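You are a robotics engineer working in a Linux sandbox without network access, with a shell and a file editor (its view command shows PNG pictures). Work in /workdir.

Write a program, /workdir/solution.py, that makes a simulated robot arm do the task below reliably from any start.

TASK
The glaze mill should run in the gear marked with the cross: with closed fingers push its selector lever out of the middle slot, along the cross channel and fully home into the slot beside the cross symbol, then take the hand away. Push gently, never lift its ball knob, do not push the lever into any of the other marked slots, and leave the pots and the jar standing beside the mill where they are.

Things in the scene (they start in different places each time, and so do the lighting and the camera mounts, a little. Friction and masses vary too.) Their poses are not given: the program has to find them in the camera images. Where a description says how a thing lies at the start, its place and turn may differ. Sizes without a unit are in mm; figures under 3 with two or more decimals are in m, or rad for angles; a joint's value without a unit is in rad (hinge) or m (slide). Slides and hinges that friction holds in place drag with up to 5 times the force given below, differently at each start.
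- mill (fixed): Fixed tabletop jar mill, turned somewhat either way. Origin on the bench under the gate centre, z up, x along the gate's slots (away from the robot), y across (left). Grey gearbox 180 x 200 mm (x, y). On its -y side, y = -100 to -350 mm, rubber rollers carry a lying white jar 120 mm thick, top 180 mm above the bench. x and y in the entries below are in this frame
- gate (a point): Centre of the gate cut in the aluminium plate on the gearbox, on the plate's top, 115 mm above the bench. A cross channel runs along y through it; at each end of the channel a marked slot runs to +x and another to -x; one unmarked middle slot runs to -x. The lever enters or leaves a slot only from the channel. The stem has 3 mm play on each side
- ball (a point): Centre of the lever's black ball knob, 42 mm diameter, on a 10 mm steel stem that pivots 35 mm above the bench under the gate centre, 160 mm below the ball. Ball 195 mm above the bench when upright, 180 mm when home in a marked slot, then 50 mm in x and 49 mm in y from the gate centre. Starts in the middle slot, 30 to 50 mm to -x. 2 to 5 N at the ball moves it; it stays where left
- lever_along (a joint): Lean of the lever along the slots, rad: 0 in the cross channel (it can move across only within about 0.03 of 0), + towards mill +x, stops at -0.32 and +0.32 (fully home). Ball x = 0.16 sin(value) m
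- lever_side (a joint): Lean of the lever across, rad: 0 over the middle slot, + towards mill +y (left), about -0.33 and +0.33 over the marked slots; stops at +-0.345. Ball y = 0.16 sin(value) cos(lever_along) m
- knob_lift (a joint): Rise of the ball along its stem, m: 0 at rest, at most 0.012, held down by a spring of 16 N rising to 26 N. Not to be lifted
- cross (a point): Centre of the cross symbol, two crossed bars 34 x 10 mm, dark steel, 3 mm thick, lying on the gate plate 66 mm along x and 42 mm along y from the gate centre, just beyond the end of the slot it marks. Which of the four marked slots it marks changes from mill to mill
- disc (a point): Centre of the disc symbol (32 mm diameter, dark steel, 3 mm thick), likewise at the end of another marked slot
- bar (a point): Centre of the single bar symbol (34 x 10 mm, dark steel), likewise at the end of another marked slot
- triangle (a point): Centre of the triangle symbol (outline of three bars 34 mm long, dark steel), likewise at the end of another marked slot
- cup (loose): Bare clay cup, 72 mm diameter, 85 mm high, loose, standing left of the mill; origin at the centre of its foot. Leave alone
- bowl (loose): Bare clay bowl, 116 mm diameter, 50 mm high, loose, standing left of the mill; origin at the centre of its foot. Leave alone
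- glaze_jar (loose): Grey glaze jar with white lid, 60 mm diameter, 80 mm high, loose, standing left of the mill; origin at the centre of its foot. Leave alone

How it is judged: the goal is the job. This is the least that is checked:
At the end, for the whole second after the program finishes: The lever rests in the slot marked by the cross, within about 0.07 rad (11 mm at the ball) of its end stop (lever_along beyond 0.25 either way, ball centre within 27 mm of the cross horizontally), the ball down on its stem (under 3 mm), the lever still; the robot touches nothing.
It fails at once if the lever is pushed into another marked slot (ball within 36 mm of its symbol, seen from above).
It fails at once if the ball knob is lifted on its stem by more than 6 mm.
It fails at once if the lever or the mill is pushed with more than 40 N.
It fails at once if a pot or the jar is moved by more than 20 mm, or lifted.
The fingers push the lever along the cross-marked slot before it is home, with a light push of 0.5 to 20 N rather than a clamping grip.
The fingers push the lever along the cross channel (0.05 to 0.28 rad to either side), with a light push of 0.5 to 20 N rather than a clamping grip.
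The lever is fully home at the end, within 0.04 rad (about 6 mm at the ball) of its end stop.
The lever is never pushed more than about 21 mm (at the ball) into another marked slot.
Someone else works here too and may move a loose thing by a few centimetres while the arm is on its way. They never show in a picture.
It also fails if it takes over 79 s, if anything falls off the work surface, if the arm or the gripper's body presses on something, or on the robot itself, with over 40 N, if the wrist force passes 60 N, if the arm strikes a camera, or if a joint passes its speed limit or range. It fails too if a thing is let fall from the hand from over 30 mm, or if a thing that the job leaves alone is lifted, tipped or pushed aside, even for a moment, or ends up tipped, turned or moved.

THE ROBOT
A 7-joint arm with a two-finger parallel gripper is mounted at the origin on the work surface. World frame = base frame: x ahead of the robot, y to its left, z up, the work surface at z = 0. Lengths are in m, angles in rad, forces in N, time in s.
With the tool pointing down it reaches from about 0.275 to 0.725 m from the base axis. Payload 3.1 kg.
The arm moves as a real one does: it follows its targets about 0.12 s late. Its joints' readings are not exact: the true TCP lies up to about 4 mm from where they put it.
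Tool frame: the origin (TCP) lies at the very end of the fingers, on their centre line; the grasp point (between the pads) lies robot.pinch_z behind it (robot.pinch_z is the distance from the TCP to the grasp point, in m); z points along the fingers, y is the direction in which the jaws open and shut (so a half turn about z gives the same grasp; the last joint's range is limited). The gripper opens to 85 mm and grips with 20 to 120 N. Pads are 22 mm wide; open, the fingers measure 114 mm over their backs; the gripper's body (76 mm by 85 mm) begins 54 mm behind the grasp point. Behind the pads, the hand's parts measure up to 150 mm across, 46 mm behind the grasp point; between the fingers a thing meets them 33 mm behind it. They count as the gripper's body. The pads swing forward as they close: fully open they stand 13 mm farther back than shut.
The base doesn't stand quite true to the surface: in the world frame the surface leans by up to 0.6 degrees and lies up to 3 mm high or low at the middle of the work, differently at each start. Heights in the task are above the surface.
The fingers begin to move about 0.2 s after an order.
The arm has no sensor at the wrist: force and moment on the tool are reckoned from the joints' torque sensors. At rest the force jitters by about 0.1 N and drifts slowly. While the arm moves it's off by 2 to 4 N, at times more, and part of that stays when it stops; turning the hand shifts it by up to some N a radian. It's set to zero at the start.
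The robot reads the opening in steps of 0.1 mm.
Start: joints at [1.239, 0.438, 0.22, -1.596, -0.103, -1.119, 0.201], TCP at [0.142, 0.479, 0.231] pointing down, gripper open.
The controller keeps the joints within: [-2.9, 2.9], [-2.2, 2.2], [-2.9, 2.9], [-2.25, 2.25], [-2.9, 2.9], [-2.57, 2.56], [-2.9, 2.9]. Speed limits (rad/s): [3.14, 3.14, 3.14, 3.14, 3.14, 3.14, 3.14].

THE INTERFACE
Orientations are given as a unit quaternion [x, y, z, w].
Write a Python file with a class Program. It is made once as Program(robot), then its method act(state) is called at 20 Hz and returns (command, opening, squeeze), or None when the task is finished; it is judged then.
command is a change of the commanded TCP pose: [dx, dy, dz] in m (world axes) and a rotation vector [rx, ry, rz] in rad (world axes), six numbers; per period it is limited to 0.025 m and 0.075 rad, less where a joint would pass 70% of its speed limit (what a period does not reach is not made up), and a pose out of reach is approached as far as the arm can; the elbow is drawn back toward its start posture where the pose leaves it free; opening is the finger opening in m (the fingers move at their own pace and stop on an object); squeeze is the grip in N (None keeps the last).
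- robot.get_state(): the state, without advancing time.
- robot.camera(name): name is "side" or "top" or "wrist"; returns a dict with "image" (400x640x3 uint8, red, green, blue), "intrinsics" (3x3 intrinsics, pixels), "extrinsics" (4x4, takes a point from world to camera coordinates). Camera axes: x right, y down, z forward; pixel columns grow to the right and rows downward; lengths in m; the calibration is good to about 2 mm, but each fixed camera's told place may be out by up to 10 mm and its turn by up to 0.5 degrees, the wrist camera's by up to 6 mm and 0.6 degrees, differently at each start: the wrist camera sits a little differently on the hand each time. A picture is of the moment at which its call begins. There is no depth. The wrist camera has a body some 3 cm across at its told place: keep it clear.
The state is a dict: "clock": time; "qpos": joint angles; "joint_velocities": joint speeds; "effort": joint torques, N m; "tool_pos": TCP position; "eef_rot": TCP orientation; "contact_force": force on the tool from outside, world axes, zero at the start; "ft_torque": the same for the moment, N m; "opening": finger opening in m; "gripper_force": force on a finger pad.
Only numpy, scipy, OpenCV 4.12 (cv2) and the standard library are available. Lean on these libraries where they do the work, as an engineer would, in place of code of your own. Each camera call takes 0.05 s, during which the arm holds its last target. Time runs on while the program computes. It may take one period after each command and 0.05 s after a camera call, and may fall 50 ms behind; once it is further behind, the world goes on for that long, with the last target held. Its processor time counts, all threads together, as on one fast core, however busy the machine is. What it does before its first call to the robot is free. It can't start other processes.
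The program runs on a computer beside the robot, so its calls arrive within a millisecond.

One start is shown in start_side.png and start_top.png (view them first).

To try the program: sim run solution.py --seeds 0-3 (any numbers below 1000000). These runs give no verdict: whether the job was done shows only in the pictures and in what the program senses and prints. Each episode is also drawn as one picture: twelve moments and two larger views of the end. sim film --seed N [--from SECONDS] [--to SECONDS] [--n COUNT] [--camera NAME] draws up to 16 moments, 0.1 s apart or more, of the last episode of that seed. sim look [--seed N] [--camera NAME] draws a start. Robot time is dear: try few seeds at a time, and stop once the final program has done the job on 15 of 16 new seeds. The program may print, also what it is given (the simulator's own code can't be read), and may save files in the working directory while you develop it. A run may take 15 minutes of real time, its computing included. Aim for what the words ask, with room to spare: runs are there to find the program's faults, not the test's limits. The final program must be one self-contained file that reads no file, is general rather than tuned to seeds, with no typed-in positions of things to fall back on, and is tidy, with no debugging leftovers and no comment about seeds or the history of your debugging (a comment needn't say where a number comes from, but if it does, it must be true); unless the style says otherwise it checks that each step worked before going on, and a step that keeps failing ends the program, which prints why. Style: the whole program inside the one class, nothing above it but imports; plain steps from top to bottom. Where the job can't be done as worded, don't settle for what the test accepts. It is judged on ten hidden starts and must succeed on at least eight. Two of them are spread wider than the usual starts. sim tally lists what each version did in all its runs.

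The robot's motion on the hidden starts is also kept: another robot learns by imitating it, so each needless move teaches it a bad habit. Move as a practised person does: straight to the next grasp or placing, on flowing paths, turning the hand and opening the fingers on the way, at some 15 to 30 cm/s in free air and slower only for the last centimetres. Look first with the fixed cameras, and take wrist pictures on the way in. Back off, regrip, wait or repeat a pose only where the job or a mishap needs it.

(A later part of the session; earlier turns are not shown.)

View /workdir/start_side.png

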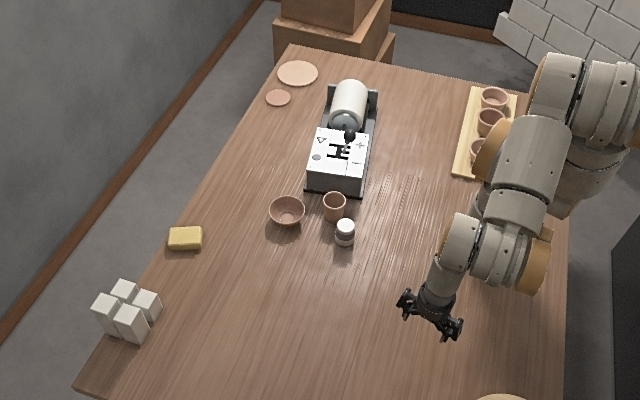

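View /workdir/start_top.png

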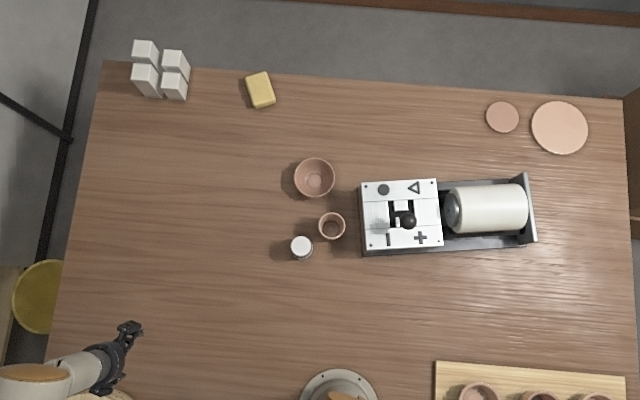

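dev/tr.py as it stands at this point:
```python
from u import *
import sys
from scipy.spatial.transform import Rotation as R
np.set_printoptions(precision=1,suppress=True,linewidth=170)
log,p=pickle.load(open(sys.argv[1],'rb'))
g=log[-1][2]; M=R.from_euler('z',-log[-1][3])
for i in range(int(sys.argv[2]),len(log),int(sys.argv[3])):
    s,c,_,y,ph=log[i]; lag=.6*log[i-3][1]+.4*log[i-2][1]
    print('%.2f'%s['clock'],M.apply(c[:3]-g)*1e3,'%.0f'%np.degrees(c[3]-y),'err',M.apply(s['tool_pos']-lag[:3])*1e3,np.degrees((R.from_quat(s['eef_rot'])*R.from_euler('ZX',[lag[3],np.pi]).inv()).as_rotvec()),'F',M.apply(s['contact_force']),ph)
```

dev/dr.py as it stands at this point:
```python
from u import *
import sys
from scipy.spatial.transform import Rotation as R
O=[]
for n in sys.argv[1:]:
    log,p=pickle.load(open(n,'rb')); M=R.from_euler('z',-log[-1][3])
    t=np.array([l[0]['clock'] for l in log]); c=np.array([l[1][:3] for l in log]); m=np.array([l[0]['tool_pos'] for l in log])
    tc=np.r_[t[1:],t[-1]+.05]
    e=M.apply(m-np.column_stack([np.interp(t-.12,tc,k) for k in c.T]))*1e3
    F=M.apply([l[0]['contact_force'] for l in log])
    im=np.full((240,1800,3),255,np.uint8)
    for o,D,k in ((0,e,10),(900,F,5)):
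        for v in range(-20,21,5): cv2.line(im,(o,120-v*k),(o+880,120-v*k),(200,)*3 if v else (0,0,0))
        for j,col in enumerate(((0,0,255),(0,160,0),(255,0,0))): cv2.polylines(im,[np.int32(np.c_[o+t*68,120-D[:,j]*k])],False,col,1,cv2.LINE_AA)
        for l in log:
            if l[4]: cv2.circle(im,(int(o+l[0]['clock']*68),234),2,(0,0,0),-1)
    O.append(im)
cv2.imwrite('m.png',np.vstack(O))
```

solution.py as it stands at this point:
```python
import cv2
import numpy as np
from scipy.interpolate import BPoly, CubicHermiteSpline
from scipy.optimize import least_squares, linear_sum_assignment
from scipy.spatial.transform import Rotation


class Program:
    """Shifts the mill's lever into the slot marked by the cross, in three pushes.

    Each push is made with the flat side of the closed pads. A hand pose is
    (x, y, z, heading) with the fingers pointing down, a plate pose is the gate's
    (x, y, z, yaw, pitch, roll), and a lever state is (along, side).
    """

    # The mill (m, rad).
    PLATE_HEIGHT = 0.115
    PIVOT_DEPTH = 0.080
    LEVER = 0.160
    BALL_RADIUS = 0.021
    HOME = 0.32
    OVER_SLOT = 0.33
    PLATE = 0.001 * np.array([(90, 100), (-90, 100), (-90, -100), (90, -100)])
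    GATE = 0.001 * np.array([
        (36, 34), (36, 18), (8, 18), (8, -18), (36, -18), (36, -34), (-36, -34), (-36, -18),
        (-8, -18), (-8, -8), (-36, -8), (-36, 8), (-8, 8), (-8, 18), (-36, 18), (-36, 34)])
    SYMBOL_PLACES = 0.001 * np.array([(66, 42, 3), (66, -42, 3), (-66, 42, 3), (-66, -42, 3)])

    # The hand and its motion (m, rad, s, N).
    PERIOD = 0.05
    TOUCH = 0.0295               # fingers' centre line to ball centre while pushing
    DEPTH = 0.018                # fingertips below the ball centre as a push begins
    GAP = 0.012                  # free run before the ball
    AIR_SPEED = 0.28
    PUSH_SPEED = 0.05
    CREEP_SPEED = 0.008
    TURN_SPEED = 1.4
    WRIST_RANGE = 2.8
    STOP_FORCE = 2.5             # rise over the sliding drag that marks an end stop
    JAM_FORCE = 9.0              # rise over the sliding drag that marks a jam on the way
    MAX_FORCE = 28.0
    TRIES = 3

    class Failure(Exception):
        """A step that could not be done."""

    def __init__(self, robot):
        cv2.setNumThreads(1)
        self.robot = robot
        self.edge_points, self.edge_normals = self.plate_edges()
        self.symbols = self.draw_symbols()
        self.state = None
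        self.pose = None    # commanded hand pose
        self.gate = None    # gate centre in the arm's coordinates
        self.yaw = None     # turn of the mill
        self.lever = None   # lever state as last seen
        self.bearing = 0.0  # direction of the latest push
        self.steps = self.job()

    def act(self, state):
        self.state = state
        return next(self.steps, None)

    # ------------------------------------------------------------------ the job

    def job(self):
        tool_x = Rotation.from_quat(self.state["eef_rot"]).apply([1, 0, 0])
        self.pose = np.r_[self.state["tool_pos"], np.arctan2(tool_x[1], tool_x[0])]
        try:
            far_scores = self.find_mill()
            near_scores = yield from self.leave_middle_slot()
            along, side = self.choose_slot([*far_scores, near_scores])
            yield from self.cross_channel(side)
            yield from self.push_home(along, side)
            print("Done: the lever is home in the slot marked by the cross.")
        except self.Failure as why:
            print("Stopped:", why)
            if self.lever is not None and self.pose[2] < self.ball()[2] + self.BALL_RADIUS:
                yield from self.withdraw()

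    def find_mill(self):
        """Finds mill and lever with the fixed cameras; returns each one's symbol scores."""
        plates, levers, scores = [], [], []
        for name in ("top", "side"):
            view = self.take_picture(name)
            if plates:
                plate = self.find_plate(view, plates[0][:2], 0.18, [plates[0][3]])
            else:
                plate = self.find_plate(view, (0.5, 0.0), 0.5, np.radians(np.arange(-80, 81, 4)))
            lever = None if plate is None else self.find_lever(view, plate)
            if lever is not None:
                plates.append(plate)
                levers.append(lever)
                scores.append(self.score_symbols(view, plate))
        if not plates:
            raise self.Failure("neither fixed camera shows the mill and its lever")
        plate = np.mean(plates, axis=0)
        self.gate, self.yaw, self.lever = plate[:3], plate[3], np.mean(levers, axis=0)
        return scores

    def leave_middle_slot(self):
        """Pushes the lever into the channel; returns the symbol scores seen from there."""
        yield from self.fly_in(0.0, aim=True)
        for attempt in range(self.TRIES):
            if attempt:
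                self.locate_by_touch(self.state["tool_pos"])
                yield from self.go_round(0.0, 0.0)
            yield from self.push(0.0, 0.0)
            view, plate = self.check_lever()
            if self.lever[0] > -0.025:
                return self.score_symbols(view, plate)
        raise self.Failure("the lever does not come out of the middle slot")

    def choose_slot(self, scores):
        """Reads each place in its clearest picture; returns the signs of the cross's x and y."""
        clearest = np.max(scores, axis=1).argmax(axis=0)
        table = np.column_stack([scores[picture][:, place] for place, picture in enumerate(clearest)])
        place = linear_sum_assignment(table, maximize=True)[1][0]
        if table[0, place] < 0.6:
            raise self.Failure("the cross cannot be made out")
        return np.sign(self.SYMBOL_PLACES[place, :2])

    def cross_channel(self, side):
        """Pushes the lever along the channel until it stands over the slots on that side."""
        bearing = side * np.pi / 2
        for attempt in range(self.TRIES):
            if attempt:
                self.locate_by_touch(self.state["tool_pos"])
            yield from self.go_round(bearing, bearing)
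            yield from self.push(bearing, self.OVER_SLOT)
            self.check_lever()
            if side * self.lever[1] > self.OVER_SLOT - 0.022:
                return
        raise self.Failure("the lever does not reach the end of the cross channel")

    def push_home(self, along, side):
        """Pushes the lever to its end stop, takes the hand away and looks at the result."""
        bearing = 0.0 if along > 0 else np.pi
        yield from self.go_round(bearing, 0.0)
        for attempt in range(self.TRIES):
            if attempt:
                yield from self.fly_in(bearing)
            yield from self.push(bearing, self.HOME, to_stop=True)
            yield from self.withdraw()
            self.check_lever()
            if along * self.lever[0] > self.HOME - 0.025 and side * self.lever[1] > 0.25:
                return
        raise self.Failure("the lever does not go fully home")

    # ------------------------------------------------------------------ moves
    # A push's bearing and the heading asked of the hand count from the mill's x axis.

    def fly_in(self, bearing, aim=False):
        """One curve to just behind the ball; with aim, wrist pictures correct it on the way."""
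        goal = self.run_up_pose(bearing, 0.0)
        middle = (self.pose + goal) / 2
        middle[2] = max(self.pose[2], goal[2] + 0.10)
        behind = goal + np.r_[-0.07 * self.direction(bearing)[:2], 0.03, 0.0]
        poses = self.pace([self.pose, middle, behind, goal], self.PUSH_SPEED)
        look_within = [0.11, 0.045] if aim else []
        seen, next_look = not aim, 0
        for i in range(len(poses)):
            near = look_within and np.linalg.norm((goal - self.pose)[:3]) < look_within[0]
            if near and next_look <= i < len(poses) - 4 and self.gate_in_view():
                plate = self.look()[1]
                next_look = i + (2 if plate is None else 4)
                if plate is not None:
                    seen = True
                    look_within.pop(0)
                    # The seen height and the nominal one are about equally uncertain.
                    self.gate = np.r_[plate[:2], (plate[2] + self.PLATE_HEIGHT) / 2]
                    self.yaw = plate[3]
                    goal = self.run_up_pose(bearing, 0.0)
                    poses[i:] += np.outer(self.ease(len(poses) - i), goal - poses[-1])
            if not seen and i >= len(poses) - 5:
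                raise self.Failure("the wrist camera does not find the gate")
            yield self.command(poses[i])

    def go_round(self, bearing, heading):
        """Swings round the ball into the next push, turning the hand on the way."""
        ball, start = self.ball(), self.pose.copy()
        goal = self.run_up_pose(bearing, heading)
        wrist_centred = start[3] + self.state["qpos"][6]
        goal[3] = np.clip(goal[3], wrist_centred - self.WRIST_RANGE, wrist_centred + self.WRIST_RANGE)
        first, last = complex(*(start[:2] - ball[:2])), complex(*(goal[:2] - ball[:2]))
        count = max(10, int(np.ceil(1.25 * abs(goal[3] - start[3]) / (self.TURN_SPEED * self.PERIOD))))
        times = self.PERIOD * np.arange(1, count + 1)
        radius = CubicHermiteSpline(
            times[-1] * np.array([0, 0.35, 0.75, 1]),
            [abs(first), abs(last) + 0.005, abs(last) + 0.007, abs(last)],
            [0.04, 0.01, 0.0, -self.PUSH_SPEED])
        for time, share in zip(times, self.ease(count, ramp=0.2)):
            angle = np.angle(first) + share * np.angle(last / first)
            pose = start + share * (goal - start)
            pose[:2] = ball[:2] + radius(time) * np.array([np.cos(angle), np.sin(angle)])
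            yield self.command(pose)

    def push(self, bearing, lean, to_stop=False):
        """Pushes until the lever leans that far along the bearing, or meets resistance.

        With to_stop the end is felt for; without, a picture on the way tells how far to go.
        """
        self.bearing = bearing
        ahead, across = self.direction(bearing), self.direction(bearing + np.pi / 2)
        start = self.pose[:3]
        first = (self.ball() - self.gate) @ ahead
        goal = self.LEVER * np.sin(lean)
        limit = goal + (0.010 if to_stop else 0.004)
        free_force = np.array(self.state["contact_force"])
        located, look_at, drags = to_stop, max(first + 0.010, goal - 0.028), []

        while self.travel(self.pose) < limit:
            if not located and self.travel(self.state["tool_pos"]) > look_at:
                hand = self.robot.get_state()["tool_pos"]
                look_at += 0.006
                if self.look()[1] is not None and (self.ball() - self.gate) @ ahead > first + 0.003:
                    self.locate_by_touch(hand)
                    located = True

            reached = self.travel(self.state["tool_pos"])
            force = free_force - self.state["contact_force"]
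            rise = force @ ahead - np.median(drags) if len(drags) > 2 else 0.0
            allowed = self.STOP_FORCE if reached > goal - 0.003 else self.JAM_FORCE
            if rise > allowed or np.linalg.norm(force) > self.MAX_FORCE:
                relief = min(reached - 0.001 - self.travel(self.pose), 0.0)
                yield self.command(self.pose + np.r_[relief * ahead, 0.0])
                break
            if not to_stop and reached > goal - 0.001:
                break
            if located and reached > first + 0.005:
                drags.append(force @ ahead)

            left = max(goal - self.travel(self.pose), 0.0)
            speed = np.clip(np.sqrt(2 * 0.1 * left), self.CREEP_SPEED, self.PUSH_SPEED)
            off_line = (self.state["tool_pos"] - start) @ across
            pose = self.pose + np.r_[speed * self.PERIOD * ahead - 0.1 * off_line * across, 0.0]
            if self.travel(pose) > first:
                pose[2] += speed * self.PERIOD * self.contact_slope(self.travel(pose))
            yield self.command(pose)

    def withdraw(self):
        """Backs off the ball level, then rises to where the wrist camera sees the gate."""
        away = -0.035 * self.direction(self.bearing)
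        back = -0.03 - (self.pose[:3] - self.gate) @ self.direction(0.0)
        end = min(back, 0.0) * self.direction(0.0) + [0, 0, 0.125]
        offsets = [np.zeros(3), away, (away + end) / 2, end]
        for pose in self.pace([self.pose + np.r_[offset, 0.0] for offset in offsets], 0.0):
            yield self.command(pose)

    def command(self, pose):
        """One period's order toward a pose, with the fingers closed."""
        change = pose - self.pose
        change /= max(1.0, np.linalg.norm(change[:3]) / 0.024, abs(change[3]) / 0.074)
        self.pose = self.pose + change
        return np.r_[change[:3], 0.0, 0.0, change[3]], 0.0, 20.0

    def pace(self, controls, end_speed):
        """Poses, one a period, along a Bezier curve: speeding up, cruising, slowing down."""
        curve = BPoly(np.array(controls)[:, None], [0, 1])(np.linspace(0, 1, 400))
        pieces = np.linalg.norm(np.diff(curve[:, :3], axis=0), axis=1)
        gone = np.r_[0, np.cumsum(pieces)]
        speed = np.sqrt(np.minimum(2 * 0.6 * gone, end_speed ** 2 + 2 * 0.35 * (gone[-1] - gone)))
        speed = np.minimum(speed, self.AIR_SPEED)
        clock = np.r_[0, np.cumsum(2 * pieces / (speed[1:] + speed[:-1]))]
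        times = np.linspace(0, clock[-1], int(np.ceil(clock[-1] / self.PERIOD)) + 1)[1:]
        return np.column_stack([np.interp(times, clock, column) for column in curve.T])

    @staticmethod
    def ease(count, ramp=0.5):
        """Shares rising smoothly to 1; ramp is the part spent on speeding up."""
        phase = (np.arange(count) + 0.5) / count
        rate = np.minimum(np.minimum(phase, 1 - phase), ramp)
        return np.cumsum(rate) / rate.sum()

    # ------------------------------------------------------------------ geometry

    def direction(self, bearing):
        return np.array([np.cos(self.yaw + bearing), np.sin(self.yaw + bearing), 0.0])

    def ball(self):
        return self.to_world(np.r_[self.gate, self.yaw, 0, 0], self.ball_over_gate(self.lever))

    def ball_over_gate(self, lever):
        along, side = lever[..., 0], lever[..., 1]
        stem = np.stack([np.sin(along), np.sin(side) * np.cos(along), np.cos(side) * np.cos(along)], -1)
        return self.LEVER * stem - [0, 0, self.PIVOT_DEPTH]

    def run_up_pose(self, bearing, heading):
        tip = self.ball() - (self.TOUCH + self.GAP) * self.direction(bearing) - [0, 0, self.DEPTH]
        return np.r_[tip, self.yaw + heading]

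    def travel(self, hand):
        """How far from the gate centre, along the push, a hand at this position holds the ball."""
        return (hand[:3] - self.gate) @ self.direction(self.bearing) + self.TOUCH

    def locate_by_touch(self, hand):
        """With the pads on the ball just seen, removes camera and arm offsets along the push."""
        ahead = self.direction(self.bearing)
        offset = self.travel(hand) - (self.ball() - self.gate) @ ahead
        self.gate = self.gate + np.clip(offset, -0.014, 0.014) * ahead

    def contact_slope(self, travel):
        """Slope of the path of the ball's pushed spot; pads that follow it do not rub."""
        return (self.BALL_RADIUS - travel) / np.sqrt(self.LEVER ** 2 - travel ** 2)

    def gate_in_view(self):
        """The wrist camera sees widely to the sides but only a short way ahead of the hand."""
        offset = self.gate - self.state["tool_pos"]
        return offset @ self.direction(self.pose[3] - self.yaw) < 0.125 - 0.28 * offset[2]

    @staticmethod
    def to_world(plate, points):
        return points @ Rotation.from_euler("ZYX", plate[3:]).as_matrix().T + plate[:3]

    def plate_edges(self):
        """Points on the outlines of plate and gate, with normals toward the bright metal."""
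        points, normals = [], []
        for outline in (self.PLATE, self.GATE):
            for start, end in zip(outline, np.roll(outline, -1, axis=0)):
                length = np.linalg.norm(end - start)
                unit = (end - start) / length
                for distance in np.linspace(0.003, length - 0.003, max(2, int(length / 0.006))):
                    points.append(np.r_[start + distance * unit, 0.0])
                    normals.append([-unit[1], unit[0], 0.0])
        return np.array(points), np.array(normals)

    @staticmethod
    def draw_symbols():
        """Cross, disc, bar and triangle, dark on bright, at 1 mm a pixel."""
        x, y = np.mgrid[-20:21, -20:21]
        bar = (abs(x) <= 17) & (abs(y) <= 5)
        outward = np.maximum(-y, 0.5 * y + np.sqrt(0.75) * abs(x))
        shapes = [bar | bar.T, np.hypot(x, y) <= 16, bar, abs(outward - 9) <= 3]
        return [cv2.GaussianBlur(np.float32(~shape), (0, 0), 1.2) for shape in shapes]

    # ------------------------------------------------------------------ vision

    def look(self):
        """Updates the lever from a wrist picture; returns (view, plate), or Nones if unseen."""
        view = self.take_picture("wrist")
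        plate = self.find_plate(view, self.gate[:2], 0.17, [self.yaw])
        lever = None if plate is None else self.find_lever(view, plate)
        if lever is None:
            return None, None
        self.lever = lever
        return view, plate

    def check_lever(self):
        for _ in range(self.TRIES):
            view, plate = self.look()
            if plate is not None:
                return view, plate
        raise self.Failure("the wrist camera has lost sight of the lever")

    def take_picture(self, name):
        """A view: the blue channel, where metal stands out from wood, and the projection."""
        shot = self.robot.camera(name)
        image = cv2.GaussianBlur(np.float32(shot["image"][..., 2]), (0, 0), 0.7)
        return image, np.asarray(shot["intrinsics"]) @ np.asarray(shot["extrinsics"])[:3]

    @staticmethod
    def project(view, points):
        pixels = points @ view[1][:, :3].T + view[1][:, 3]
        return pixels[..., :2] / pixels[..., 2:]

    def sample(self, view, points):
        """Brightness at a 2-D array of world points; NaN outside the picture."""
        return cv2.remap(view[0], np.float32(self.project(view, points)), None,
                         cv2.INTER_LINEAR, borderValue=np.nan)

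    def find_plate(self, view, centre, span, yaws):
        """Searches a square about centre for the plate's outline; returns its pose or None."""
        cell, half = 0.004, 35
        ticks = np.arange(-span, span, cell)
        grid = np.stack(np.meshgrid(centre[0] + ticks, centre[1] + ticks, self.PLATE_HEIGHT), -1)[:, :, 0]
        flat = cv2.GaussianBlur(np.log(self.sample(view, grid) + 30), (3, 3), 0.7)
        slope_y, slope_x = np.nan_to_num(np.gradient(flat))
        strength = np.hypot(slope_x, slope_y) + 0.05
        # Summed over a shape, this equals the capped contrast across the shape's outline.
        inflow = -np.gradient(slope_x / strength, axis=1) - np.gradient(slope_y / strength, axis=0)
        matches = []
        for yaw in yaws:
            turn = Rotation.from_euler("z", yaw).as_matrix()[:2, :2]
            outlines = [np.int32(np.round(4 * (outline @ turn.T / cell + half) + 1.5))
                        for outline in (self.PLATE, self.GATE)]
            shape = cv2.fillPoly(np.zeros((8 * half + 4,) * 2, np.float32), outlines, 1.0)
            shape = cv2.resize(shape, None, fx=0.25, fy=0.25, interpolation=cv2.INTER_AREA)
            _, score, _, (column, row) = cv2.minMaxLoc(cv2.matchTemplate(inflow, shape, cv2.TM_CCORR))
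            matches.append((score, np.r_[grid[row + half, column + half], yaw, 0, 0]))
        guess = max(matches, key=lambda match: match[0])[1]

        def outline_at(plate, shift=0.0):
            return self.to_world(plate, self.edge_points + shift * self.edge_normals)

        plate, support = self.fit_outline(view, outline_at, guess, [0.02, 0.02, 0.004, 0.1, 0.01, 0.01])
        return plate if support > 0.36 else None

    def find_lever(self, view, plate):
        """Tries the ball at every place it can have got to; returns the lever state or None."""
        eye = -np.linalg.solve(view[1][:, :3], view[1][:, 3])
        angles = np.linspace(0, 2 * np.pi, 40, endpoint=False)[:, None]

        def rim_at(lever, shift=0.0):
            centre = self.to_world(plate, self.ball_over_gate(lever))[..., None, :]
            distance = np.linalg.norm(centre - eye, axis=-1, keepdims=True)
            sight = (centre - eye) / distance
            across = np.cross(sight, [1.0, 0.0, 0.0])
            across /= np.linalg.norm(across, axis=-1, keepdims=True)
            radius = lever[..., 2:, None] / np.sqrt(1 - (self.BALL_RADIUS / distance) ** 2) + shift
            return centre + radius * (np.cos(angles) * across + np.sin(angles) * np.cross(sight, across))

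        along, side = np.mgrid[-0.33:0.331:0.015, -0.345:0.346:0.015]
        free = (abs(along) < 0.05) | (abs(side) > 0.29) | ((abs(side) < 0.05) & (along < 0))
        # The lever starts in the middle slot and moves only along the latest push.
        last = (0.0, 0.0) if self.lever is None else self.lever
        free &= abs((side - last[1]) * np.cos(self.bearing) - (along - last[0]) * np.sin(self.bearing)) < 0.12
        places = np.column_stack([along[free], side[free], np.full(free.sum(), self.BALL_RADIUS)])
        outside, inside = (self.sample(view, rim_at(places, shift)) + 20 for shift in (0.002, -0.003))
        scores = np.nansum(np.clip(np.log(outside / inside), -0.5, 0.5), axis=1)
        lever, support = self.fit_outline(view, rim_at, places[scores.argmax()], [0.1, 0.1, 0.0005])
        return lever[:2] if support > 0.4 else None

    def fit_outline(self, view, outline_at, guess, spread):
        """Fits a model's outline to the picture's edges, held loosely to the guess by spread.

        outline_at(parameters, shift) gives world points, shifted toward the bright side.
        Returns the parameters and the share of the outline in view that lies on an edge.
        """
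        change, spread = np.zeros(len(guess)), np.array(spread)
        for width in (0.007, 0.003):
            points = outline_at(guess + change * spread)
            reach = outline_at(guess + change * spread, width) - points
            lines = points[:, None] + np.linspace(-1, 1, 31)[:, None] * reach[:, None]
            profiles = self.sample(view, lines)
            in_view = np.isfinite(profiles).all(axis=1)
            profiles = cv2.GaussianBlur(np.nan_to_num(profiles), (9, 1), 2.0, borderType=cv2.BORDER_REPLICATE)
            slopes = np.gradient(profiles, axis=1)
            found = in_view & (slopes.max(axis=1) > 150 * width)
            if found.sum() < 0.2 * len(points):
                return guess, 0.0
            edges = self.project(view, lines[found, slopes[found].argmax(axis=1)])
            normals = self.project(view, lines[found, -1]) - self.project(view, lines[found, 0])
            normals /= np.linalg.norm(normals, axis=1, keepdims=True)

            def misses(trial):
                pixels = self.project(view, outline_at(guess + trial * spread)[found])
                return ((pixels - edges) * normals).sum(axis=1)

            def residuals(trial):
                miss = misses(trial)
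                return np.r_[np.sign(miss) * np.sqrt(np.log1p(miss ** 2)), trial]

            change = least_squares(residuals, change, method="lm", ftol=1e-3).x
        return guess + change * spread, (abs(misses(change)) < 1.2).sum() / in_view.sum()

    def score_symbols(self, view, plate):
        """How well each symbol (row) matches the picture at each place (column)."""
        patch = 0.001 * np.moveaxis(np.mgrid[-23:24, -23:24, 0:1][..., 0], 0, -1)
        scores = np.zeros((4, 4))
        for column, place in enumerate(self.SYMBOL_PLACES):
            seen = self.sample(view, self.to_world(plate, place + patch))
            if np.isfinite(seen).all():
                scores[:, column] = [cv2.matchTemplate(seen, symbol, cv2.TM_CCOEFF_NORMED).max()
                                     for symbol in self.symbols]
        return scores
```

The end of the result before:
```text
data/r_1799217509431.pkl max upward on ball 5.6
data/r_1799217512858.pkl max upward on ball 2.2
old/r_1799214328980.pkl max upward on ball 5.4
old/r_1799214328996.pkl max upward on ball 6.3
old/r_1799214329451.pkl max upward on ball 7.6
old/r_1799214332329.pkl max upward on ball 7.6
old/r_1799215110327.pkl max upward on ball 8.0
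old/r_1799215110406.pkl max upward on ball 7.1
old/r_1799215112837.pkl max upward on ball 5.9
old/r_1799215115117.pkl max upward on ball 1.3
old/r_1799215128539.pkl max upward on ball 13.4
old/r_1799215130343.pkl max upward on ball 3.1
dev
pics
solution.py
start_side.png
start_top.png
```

```bash
cd /workdir/dev; python3 tr.py old/r_1799215128539.pkl 108 3; python3 dr.py old/r_17992151*; cp m.png ../m.png
```

View /workdir/m.png

```text
5.70 [ -0.5 -48.5  62. ] 90 err [-0.6 -1.   0.1] [ 0.1 -0.1 -2.6] F [ 0.6 -1.1 -0. ] 
5.85 [ -0.2 -41.3  62. ] 90 err [ 0.5 -2.6 -0. ] [ 0.1 -0.1 -1.4] F [ 0.4  0.  -0.8] push
6.00 [ -0.4 -33.8  62.1] 90 err [ 0.8 -5.2 -0.9] [-0.   0.1 -0.3] F [ 0.3 -1.2  0.6] push
6.15 [ -0.2 -26.3  62.9] 90 err [-0.4 -3.  -1.6] [-0.1  0.3  0. ] F [ 0.7 -0.6 -0.6] push
6.30 [ -0.2 -18.8  63.3] 90 err [-0.  -3.7 -0.4] [-0.1  0.   0. ] F [-0.1 -6.1 -5.8] push
6.50 [ -0.2 -11.3  63.4] 90 err [-0.  -1.4 -0. ] [-0.1  0.   0.1] F [-0.4 -6.2 -7.6] push
6.65 [-0.2 -3.8 63.3] 90 err [-0.  -3.8  0. ] [-0.1  0.  -0. ] F [ 0.3 -6.4 -5.5] push
6.80 [-0.2  3.7 62.9] 90 err [-0.1 -3.8  0.1] [-0.2  0.   0. ] F [ 0.1 -7.  -7. ] push
6.95 [-0.2 11.2 62.1] 90 err [-0.2 -3.9  0.1] [-0.2  0.   0. ] F [-0.8 -7.2 -7.9] push
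7.10 [-0.1 17.5 61.1] 90 err [-0.2 -3.9  0.2] [-0.2  0.   0. ] F [-1.1 -7.7 -9. ] push
7.25 [-0.1 21.3 60.4] 90 err [-0.3 -3.4  0.2] [-0.2  0.   0. ] F [-0.4 -8.8 -9. ] push
7.40 [-0.  22.8 60.1] 90 err [-0.4 -2.8  0.1] [-0.2  0.   0. ] F [-0.4 -8.7 -9.4] push
7.55 [ 0.  24.  59.8] 90 err [-0.4 -2.6  0.3] [-0.2  0.   0. ] F [-0.5 -8.7 -9.8] push
7.70 [-0.2 22.7 59.6] 90 err [-0.5 -2.7  0.5] [-0.2 -0.  -0. ] F [ -0.3  -9.7 -11.4] 
7.90 [-3.6 15.8 59.3] 85 err [-0.9 -0.5  0.8] [-0.2 -0.1  0.3] F [ 1.3 -7.9 -9.2] 
8.05 [-11.9  10.9  58.6] 74 err [0.8 1.8 2.6] [-0.  -0.2  1.4] F [ 1.7  0.3 -0.9] 
8.20 [-21.5  10.9  57.8] 62 err [1.4 0.9 2.6] [-0.1 -0.1  2.5] F [ 1.6  0.4 -1.1] 
8.35 [-29.7  15.2  57. ] 51 err [ 4.4 -1.7  4. ] [ 0.  -0.4  2.7] F [0.4 0.8 1. ] 
8.50 [-36.7  21.6  56.2] 39 err [ 3.7 -1.8  2.8] [ 0.  -0.3  2.8] F [1.1 0.3 0.7] 
8.65 [-42.   29.5  55.4] 28 err [ 3.2 -2.1  2.1] [ 0.  -0.2  2.8] F [0.  0.  0.4] 
8.80 [-45.5  38.4  54.6] 16 err [ 2.8 -2.3  2. ] [ 0.  -0.2  2.8] F [ 0.2  0.1 -1.3] 
8.95 [-46.1  47.   53.9] 5 err [ 2.8 -2.4  2.9] [ 0.1 -0.3  2.8] F [ 1.1  0.3 -1.3] 
9.10 [-42.5  51.1  53.6] 0 err [ 2.4 -1.9  4.1] [ 0.1 -0.4  2.5] F [ 0.6 -0.2 -0. ] 
9.25 [-35.2  51.4  53.5] -0 err [-1.3  0.5  2.3] [ 0.1 -0.1  1.3] F [-0.6  0.5 -0.2] push
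9.40 [-27.7  51.3  53.6] -0 err [-0.3  1.   2.2] [ 0.2 -0.4  0.1] F [-0.6  0.3 -0.4] push
9.55 [-20.2  50.7  54.3] -0 err [-1.9  2.   0.8] [0.  0.1 0.2] F [-7.5  2.7  6.8] push
9.70 [-12.7  50.3  54.7] -0 err [-2.3  1.9  0.3] [0.  0.2 0.1] F [-8.1  4.   7.4] push
9.85 [-5.2 50.  54.7] -0 err [-2.1  2.1  0.3] [0.1 0.2 0.1] F [-6.9  4.   5.1] push
10.00 [ 2.3 49.7 54.4] -0 err [-2.1  2.2  0.3] [0.1 0.2 0.1] F [-6.4  5.8  5.1] push
10.15 [ 9.8 49.5 53.6] -0 err [-2.1  2.3  0.2] [0.1 0.2 0.1] F [-6.7  3.7  4. ] push
10.30 [16.  49.4 52.7] -0 err [-2.2  2.3  0.2] [0.1 0.2 0.1] F [-6.2  3.5  3.1] push
10.45 [19.8 49.3 52.1] -0 err [-1.7  2.3  0. ] [0.1 0.2 0.1] F [-6.4  3.1  2.5] push
10.60 [21.3 49.2 51.8] -0 err [-1.1  2.2 -0.1] [0.  0.2 0.1] F [-6.3  2.9  2.9] push
10.75 [22.5 49.2 51.5] -0 err [-1.1  2.2 -0.2] [0.  0.2 0.1] F [-7.5  3.7  3.9] push
10.90 [18.9 49.2 51.4] -0 err [-1.9  2.2 -0.1] [-0.   0.3  0.1] F [-10.1   4.9   7.8] 
11.05 [ 8.3 49.2 54. ] -0 err [ 1.2  1.8 -1.4] [-0.   0.5  0.1] F [-3.8  3.4  3.5] 
11.20 [-8.  49.2 71.6] -0 err [ 4.6  1.7 -3.8] [-0.   0.3  0.2] F [ 0.6  0.8 -1.8] 
11.35 [-19.2  49.2 104.5] -0 err [ 5.9  0.2 -6.2] [-0.1 -0.1  0.3] F [ 0.2  0.3 -2.3] 
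11.50 [-24.6  49.2 133.7] -0 err [ 1.4 -0.3 -8.6] [-0.2  0.1  0.1] F [-0.6  1.3 -0.2] 
11.65 [-27.5  49.2 155.5] -0 err [ 0.3 -1.9 -6.4] [-0.2 -0.1 -0.1] F [ 0.4  0.5 -1.2] 
11.80 [-29.2  49.2 169.6] -0 err [ 0.  -1.7 -4.7] [-0.2 -0.2 -0. ] F [-0.3  0.2 -1.1] 
11.95 [-29.9  49.2 176. ] -0 err [-0.1 -1.5 -2.8] [-0.2 -0.1 -0. ] F [ 0.4  0.8 -1.7]
```

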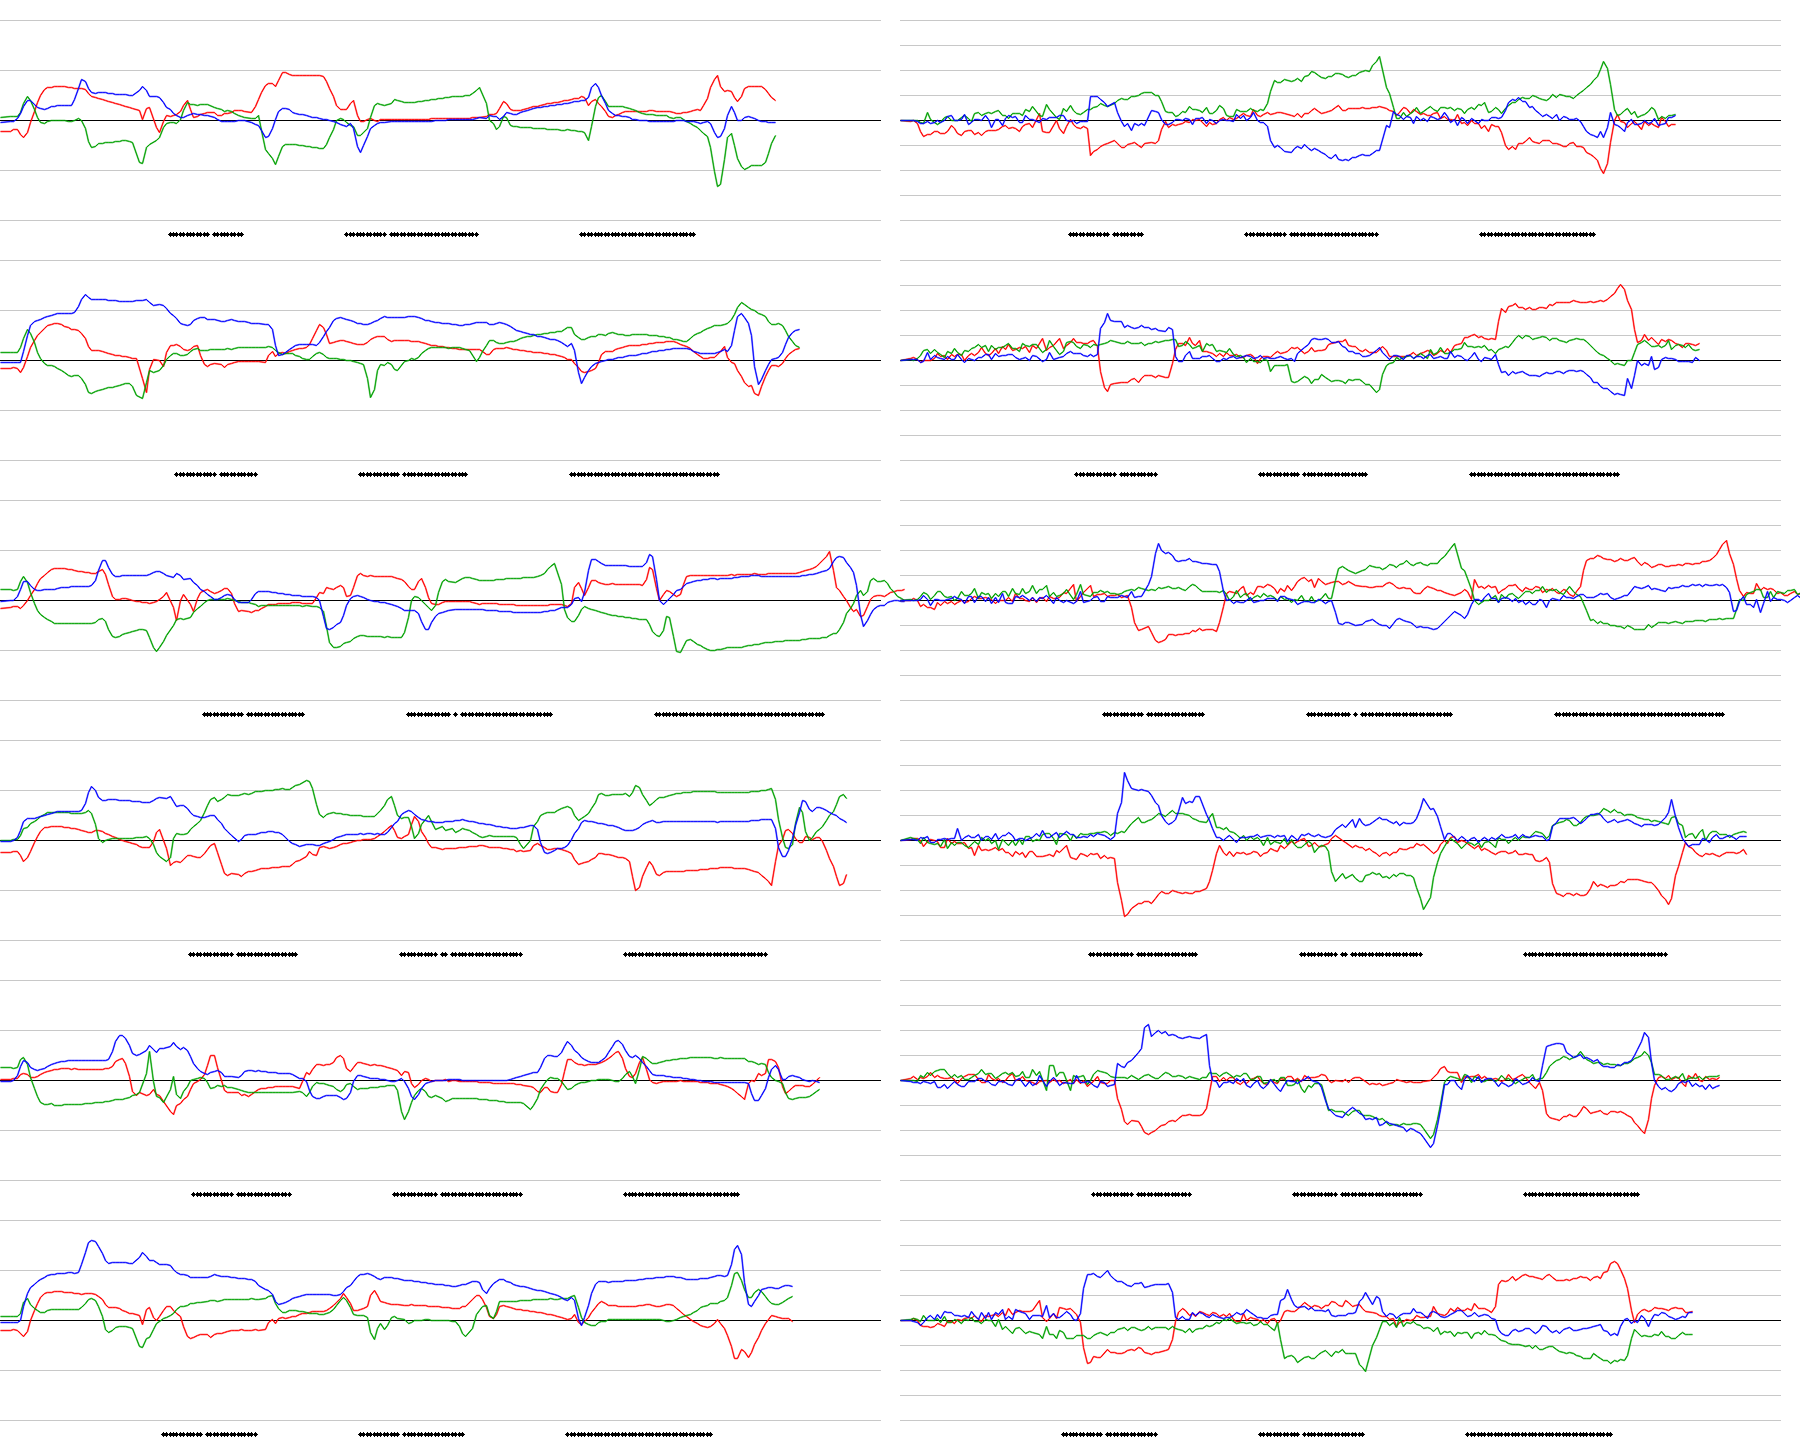

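```bash
cd /workdir; rm m.png; python3 - <<'E'
s=open('solution.py').read()
a=s.index("    def contact_slope"); b=s.index("    def gate_in_view")
s=s[:a]+'''    def contact_slope(self, travel):
        """Slope at which the pads follow the pushed spot of the ball.

        Past upright they sink a little faster, so that their friction holds the knob down.
        """
        sink = 0.08 if travel > 0 else 0.0
        return (self.BALL_RADIUS - travel) / np.sqrt(self.LEVER ** 2 - travel ** 2) - sink

'''+s[b:]
open('solution.py','w').write(s)
E
sed -i "s#'data/r_#'dev/data/s_#; s#print('q7',#print('UP %.1f q7'%-min(l[0]['contact_force'][2] for l in s.log),#" dev/tail.txt
cat solution.py dev/tail.txt > dev/dbg.py; sim run dev/dbg.py --seeds 12-14 | grep -E -B1 "peaks|PUSH|Done|Stop|UP" | grep -v cross\ 
```

```text
seed 12: ran (12.65 s)
  peaks (forces smoothed over 0.04 s; joint_speed as a share of its limit): {'wrist_N': 11.71, 'joint_speed': 0.43}
--
    t3.05 [ 0.5663  0.1179  0.12   -0.4782  0.0001  0.0034] 0.86  [-0.1337  0.0161  0.0201] 0.82
    PUSH t3.60 shift -2.3 reached-goal -0.5 Fmed 5.2 Flast 5.2 |F|max 9.3
--
    t6.05 [ 0.5628  0.1176  0.1195 -0.4792 -0.0105 -0.0023] 0.66  [ 0.0115 -0.1522  0.0206] 0.57
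    PUSH t7.00 shift 0.8 reached-goal -1.4 Fmed 5.8 Flast 9.4 |F|max 13.4
    t7.00 [ 0.5632  0.1172  0.1199 -0.4805 -0.0034  0.0073] 0.55  [ 0.0066 -0.323   0.0204] 0.80
    PUSH t10.15 shift 0.0 reached-goal 2.3 Fmed 3.5 Flast 6.6 |F|max 7.2
    t11.30 [ 0.566   0.1191  0.1213 -0.4792 -0.0026  0.0091] 0.98  [ 0.3319 -0.324   0.0202] 0.95
    Done: the lever is home in the slot marked by the cross.
    UP 5.4 q7 0.20130456863878993 2.381130468026646
--
seed 13: ran (13.25 s)
  peaks (forces smoothed over 0.04 s; joint_speed as a share of its limit): {'wrist_N': 11.23, 'joint_speed': 0.44}
--
    t3.20 [ 0.6165  0.1576  0.1175  0.0587  0.0004 -0.0013] 0.91  [-0.1364 -0.0009  0.0203] 0.85
    PUSH t3.80 shift 0.7 reached-goal -0.8 Fmed 6.5 Flast 6.2 |F|max 9.4
--
    t6.15 [0.6192 0.1635 0.1167 0.0565 0.0014 0.0111] 0.68  [0.0087 0.1301 0.0202] 0.85
    PUSH t6.90 shift 4.7 reached-goal -0.4 Fmed 3.3 Flast 4.6 |F|max 5.7
    t6.90 [0.6191 0.1636 0.1165 0.0569 0.0065 0.0065] 0.58  [0.0044 0.3286 0.0203] 0.93
    PUSH t10.75 shift 0.0 reached-goal 4.2 Fmed 5.2 Flast 9.2 |F|max 10.8
    t11.90 [ 0.6158  0.1581  0.1177  0.0605 -0.0024 -0.0073] 0.96  [-0.3216  0.3283  0.0201] 0.88
    Done: the lever is home in the slot marked by the cross.
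    UP 2.4 q7 -1.1002721188692348 0.5190339441911306
--
seed 14: ran (13.55 s)
  peaks (forces smoothed over 0.04 s; joint_speed as a share of its limit): {'wrist_N': 17.03, 'joint_speed': 0.42}
--
    t3.60 [ 0.5044  0.0404  0.1166  0.5741 -0.0021  0.004 ] 0.91  [-0.1593 -0.0006  0.02  ] 0.72
    PUSH t4.35 shift 3.7 reached-goal -0.9 Fmed 6.2 Flast 5.8 |F|max 7.6
--
    t6.80 [ 0.507   0.0435  0.1162  0.5762  0.0088 -0.002 ] 0.68  [0.0012 0.1327 0.0202] 0.70
    PUSH t7.85 shift 5.2 reached-goal -1.2 Fmed 5.3 Flast 9.7 |F|max 9.7
    t7.85 [ 0.5067  0.0432  0.116   0.5765  0.003  -0.0035] 0.64  [0.0057 0.3267 0.0204] 0.85
    PUSH t11.05 shift 0.0 reached-goal -0.1 Fmed 5.4 Flast 9.6 |F|max 15.6
    t12.20 [ 0.5031  0.0418  0.1163  0.5779 -0.0053 -0.0008] 0.99  [0.3295 0.3256 0.0202] 0.93
    Done: the lever is home in the slot marked by the cross.
    UP 4.6 q7 -1.8248553395304232 0.20131573316037762
```

```bash
cd /workdir; for r in 200-207 208-215; do sim run solution.py --seeds $r | grep -vE "drawn|printed" | sed 's/(forces.*limit)//' | paste - - -; done; python3 -c "
import cv2,glob,numpy as np
I=[cv2.resize(cv2.imread(glob.glob('pics/film_*_%d.png'%s)[0])[675:,:600],(480,300),interpolation=cv2.INTER_AREA) for s in range(200,216)]
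cv2.imwrite('dev/m.png',np.vstack([np.hstack(I[i:i+4]) for i in range(0,16,4)]))"; sim tally | tail -3
```

View /workdir/dev/m.png

```text
seed 200: ran (12.15 s)	  peaks : {'wrist_N': 17.57, 'joint_speed': 0.43}	    Done: the lever is home in the slot marked by the cross.
seed 201: ran (13.65 s)	  peaks : {'wrist_N': 15.29, 'joint_speed': 0.42}	    Done: the lever is home in the slot marked by the cross.
seed 202: ran (13.25 s)	  peaks : {'wrist_N': 14.62, 'joint_speed': 0.43}	    Done: the lever is home in the slot marked by the cross.
seed 203: ran (13.25 s)	  peaks : {'wrist_N': 7.75, 'joint_speed': 0.44}	    Done: the lever is home in the slot marked by the cross.
seed 204: ran (12.95 s)	  peaks : {'wrist_N': 12.89, 'joint_speed': 0.43}	    Done: the lever is home in the slot marked by the cross.
seed 205: ran (13.2 s)	  peaks : {'wrist_N': 13.75, 'joint_speed': 0.43}	    Done: the lever is home in the slot marked by the cross.
seed 206: ran (13.85 s)	  peaks : {'wrist_N': 15.23, 'joint_speed': 0.43}	    Done: the lever is home in the slot marked by the cross.
seed 207: ran (13.4 s)	  peaks : {'wrist_N': 13.41, 'joint_speed': 0.43}	    Done: the lever is home in the slot marked by the cross.
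8 run		
seed 208: ran (12.9 s)	  peaks : {'wrist_N': 13.34, 'joint_speed': 0.44}	    Done: the lever is home in the slot marked by the cross.
seed 209: ran (13.3 s)	  peaks : {'wrist_N': 9.9, 'joint_speed': 0.44}	    Done: the lever is home in the slot marked by the cross.
seed 210: ran (12.85 s)	  peaks : {'wrist_N': 14.1, 'joint_speed': 0.43}	    Done: the lever is home in the slot marked by the cross.
seed 211: ran (14.3 s)	  peaks : {'wrist_N': 16.5, 'joint_speed': 0.44}	    Done: the lever is home in the slot marked by the cross.
seed 212: ran (13.65 s)	  peaks : {'wrist_N': 14.44, 'joint_speed': 0.44}	    Done: the lever is home in the slot marked by the cross.
seed 213: ran (14.05 s)	  peaks : {'wrist_N': 10.77, 'joint_speed': 0.43}	    Done: the lever is home in the slot marked by the cross.
seed 214: ran (13.55 s)	  peaks : {'wrist_N': 14.43, 'joint_speed': 0.43}	    Done: the lever is home in the slot marked by the cross.
seed 215: ran (13.65 s)	  peaks : {'wrist_N': 14.38, 'joint_speed': 0.44}	    Done: the lever is home in the slot marked by the cross.
8 run		
version 7, solution.py: 16 runs, on seeds 100-115; peak wrist force 19 N, highest fall 0 mm, largest shift of a thing to be left alone 0 mm
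version 8, dev/dbg.py: 3 runs, on seeds 12-14; peak wrist force 17 N, highest fall 0 mm, largest shift of a thing to be left alone 0 mm
version 9, solution.py as it stands: 16 runs, on seeds 200-215; peak wrist force 18 N, highest fall 0 mm, largest shift of a thing to be left alone 0 mm
```

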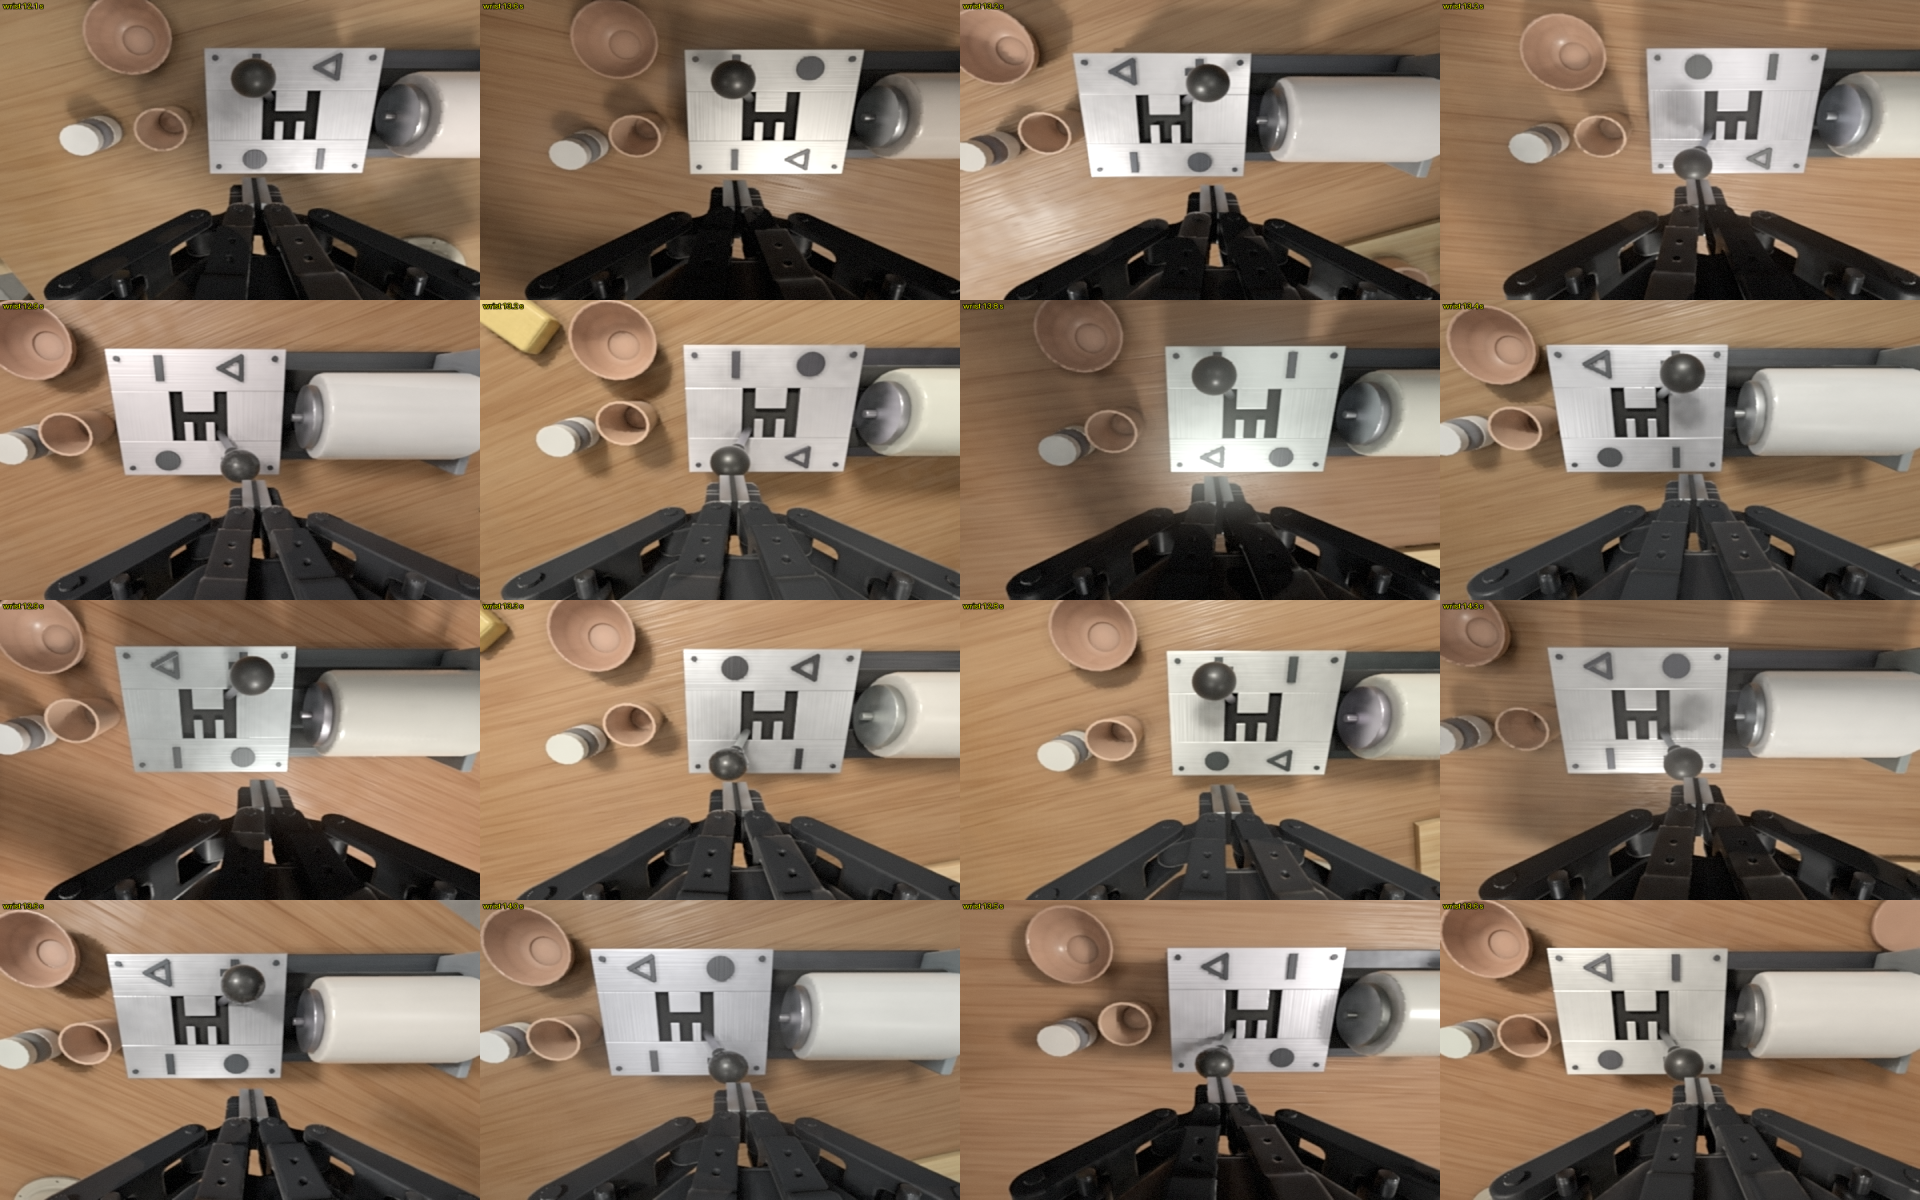

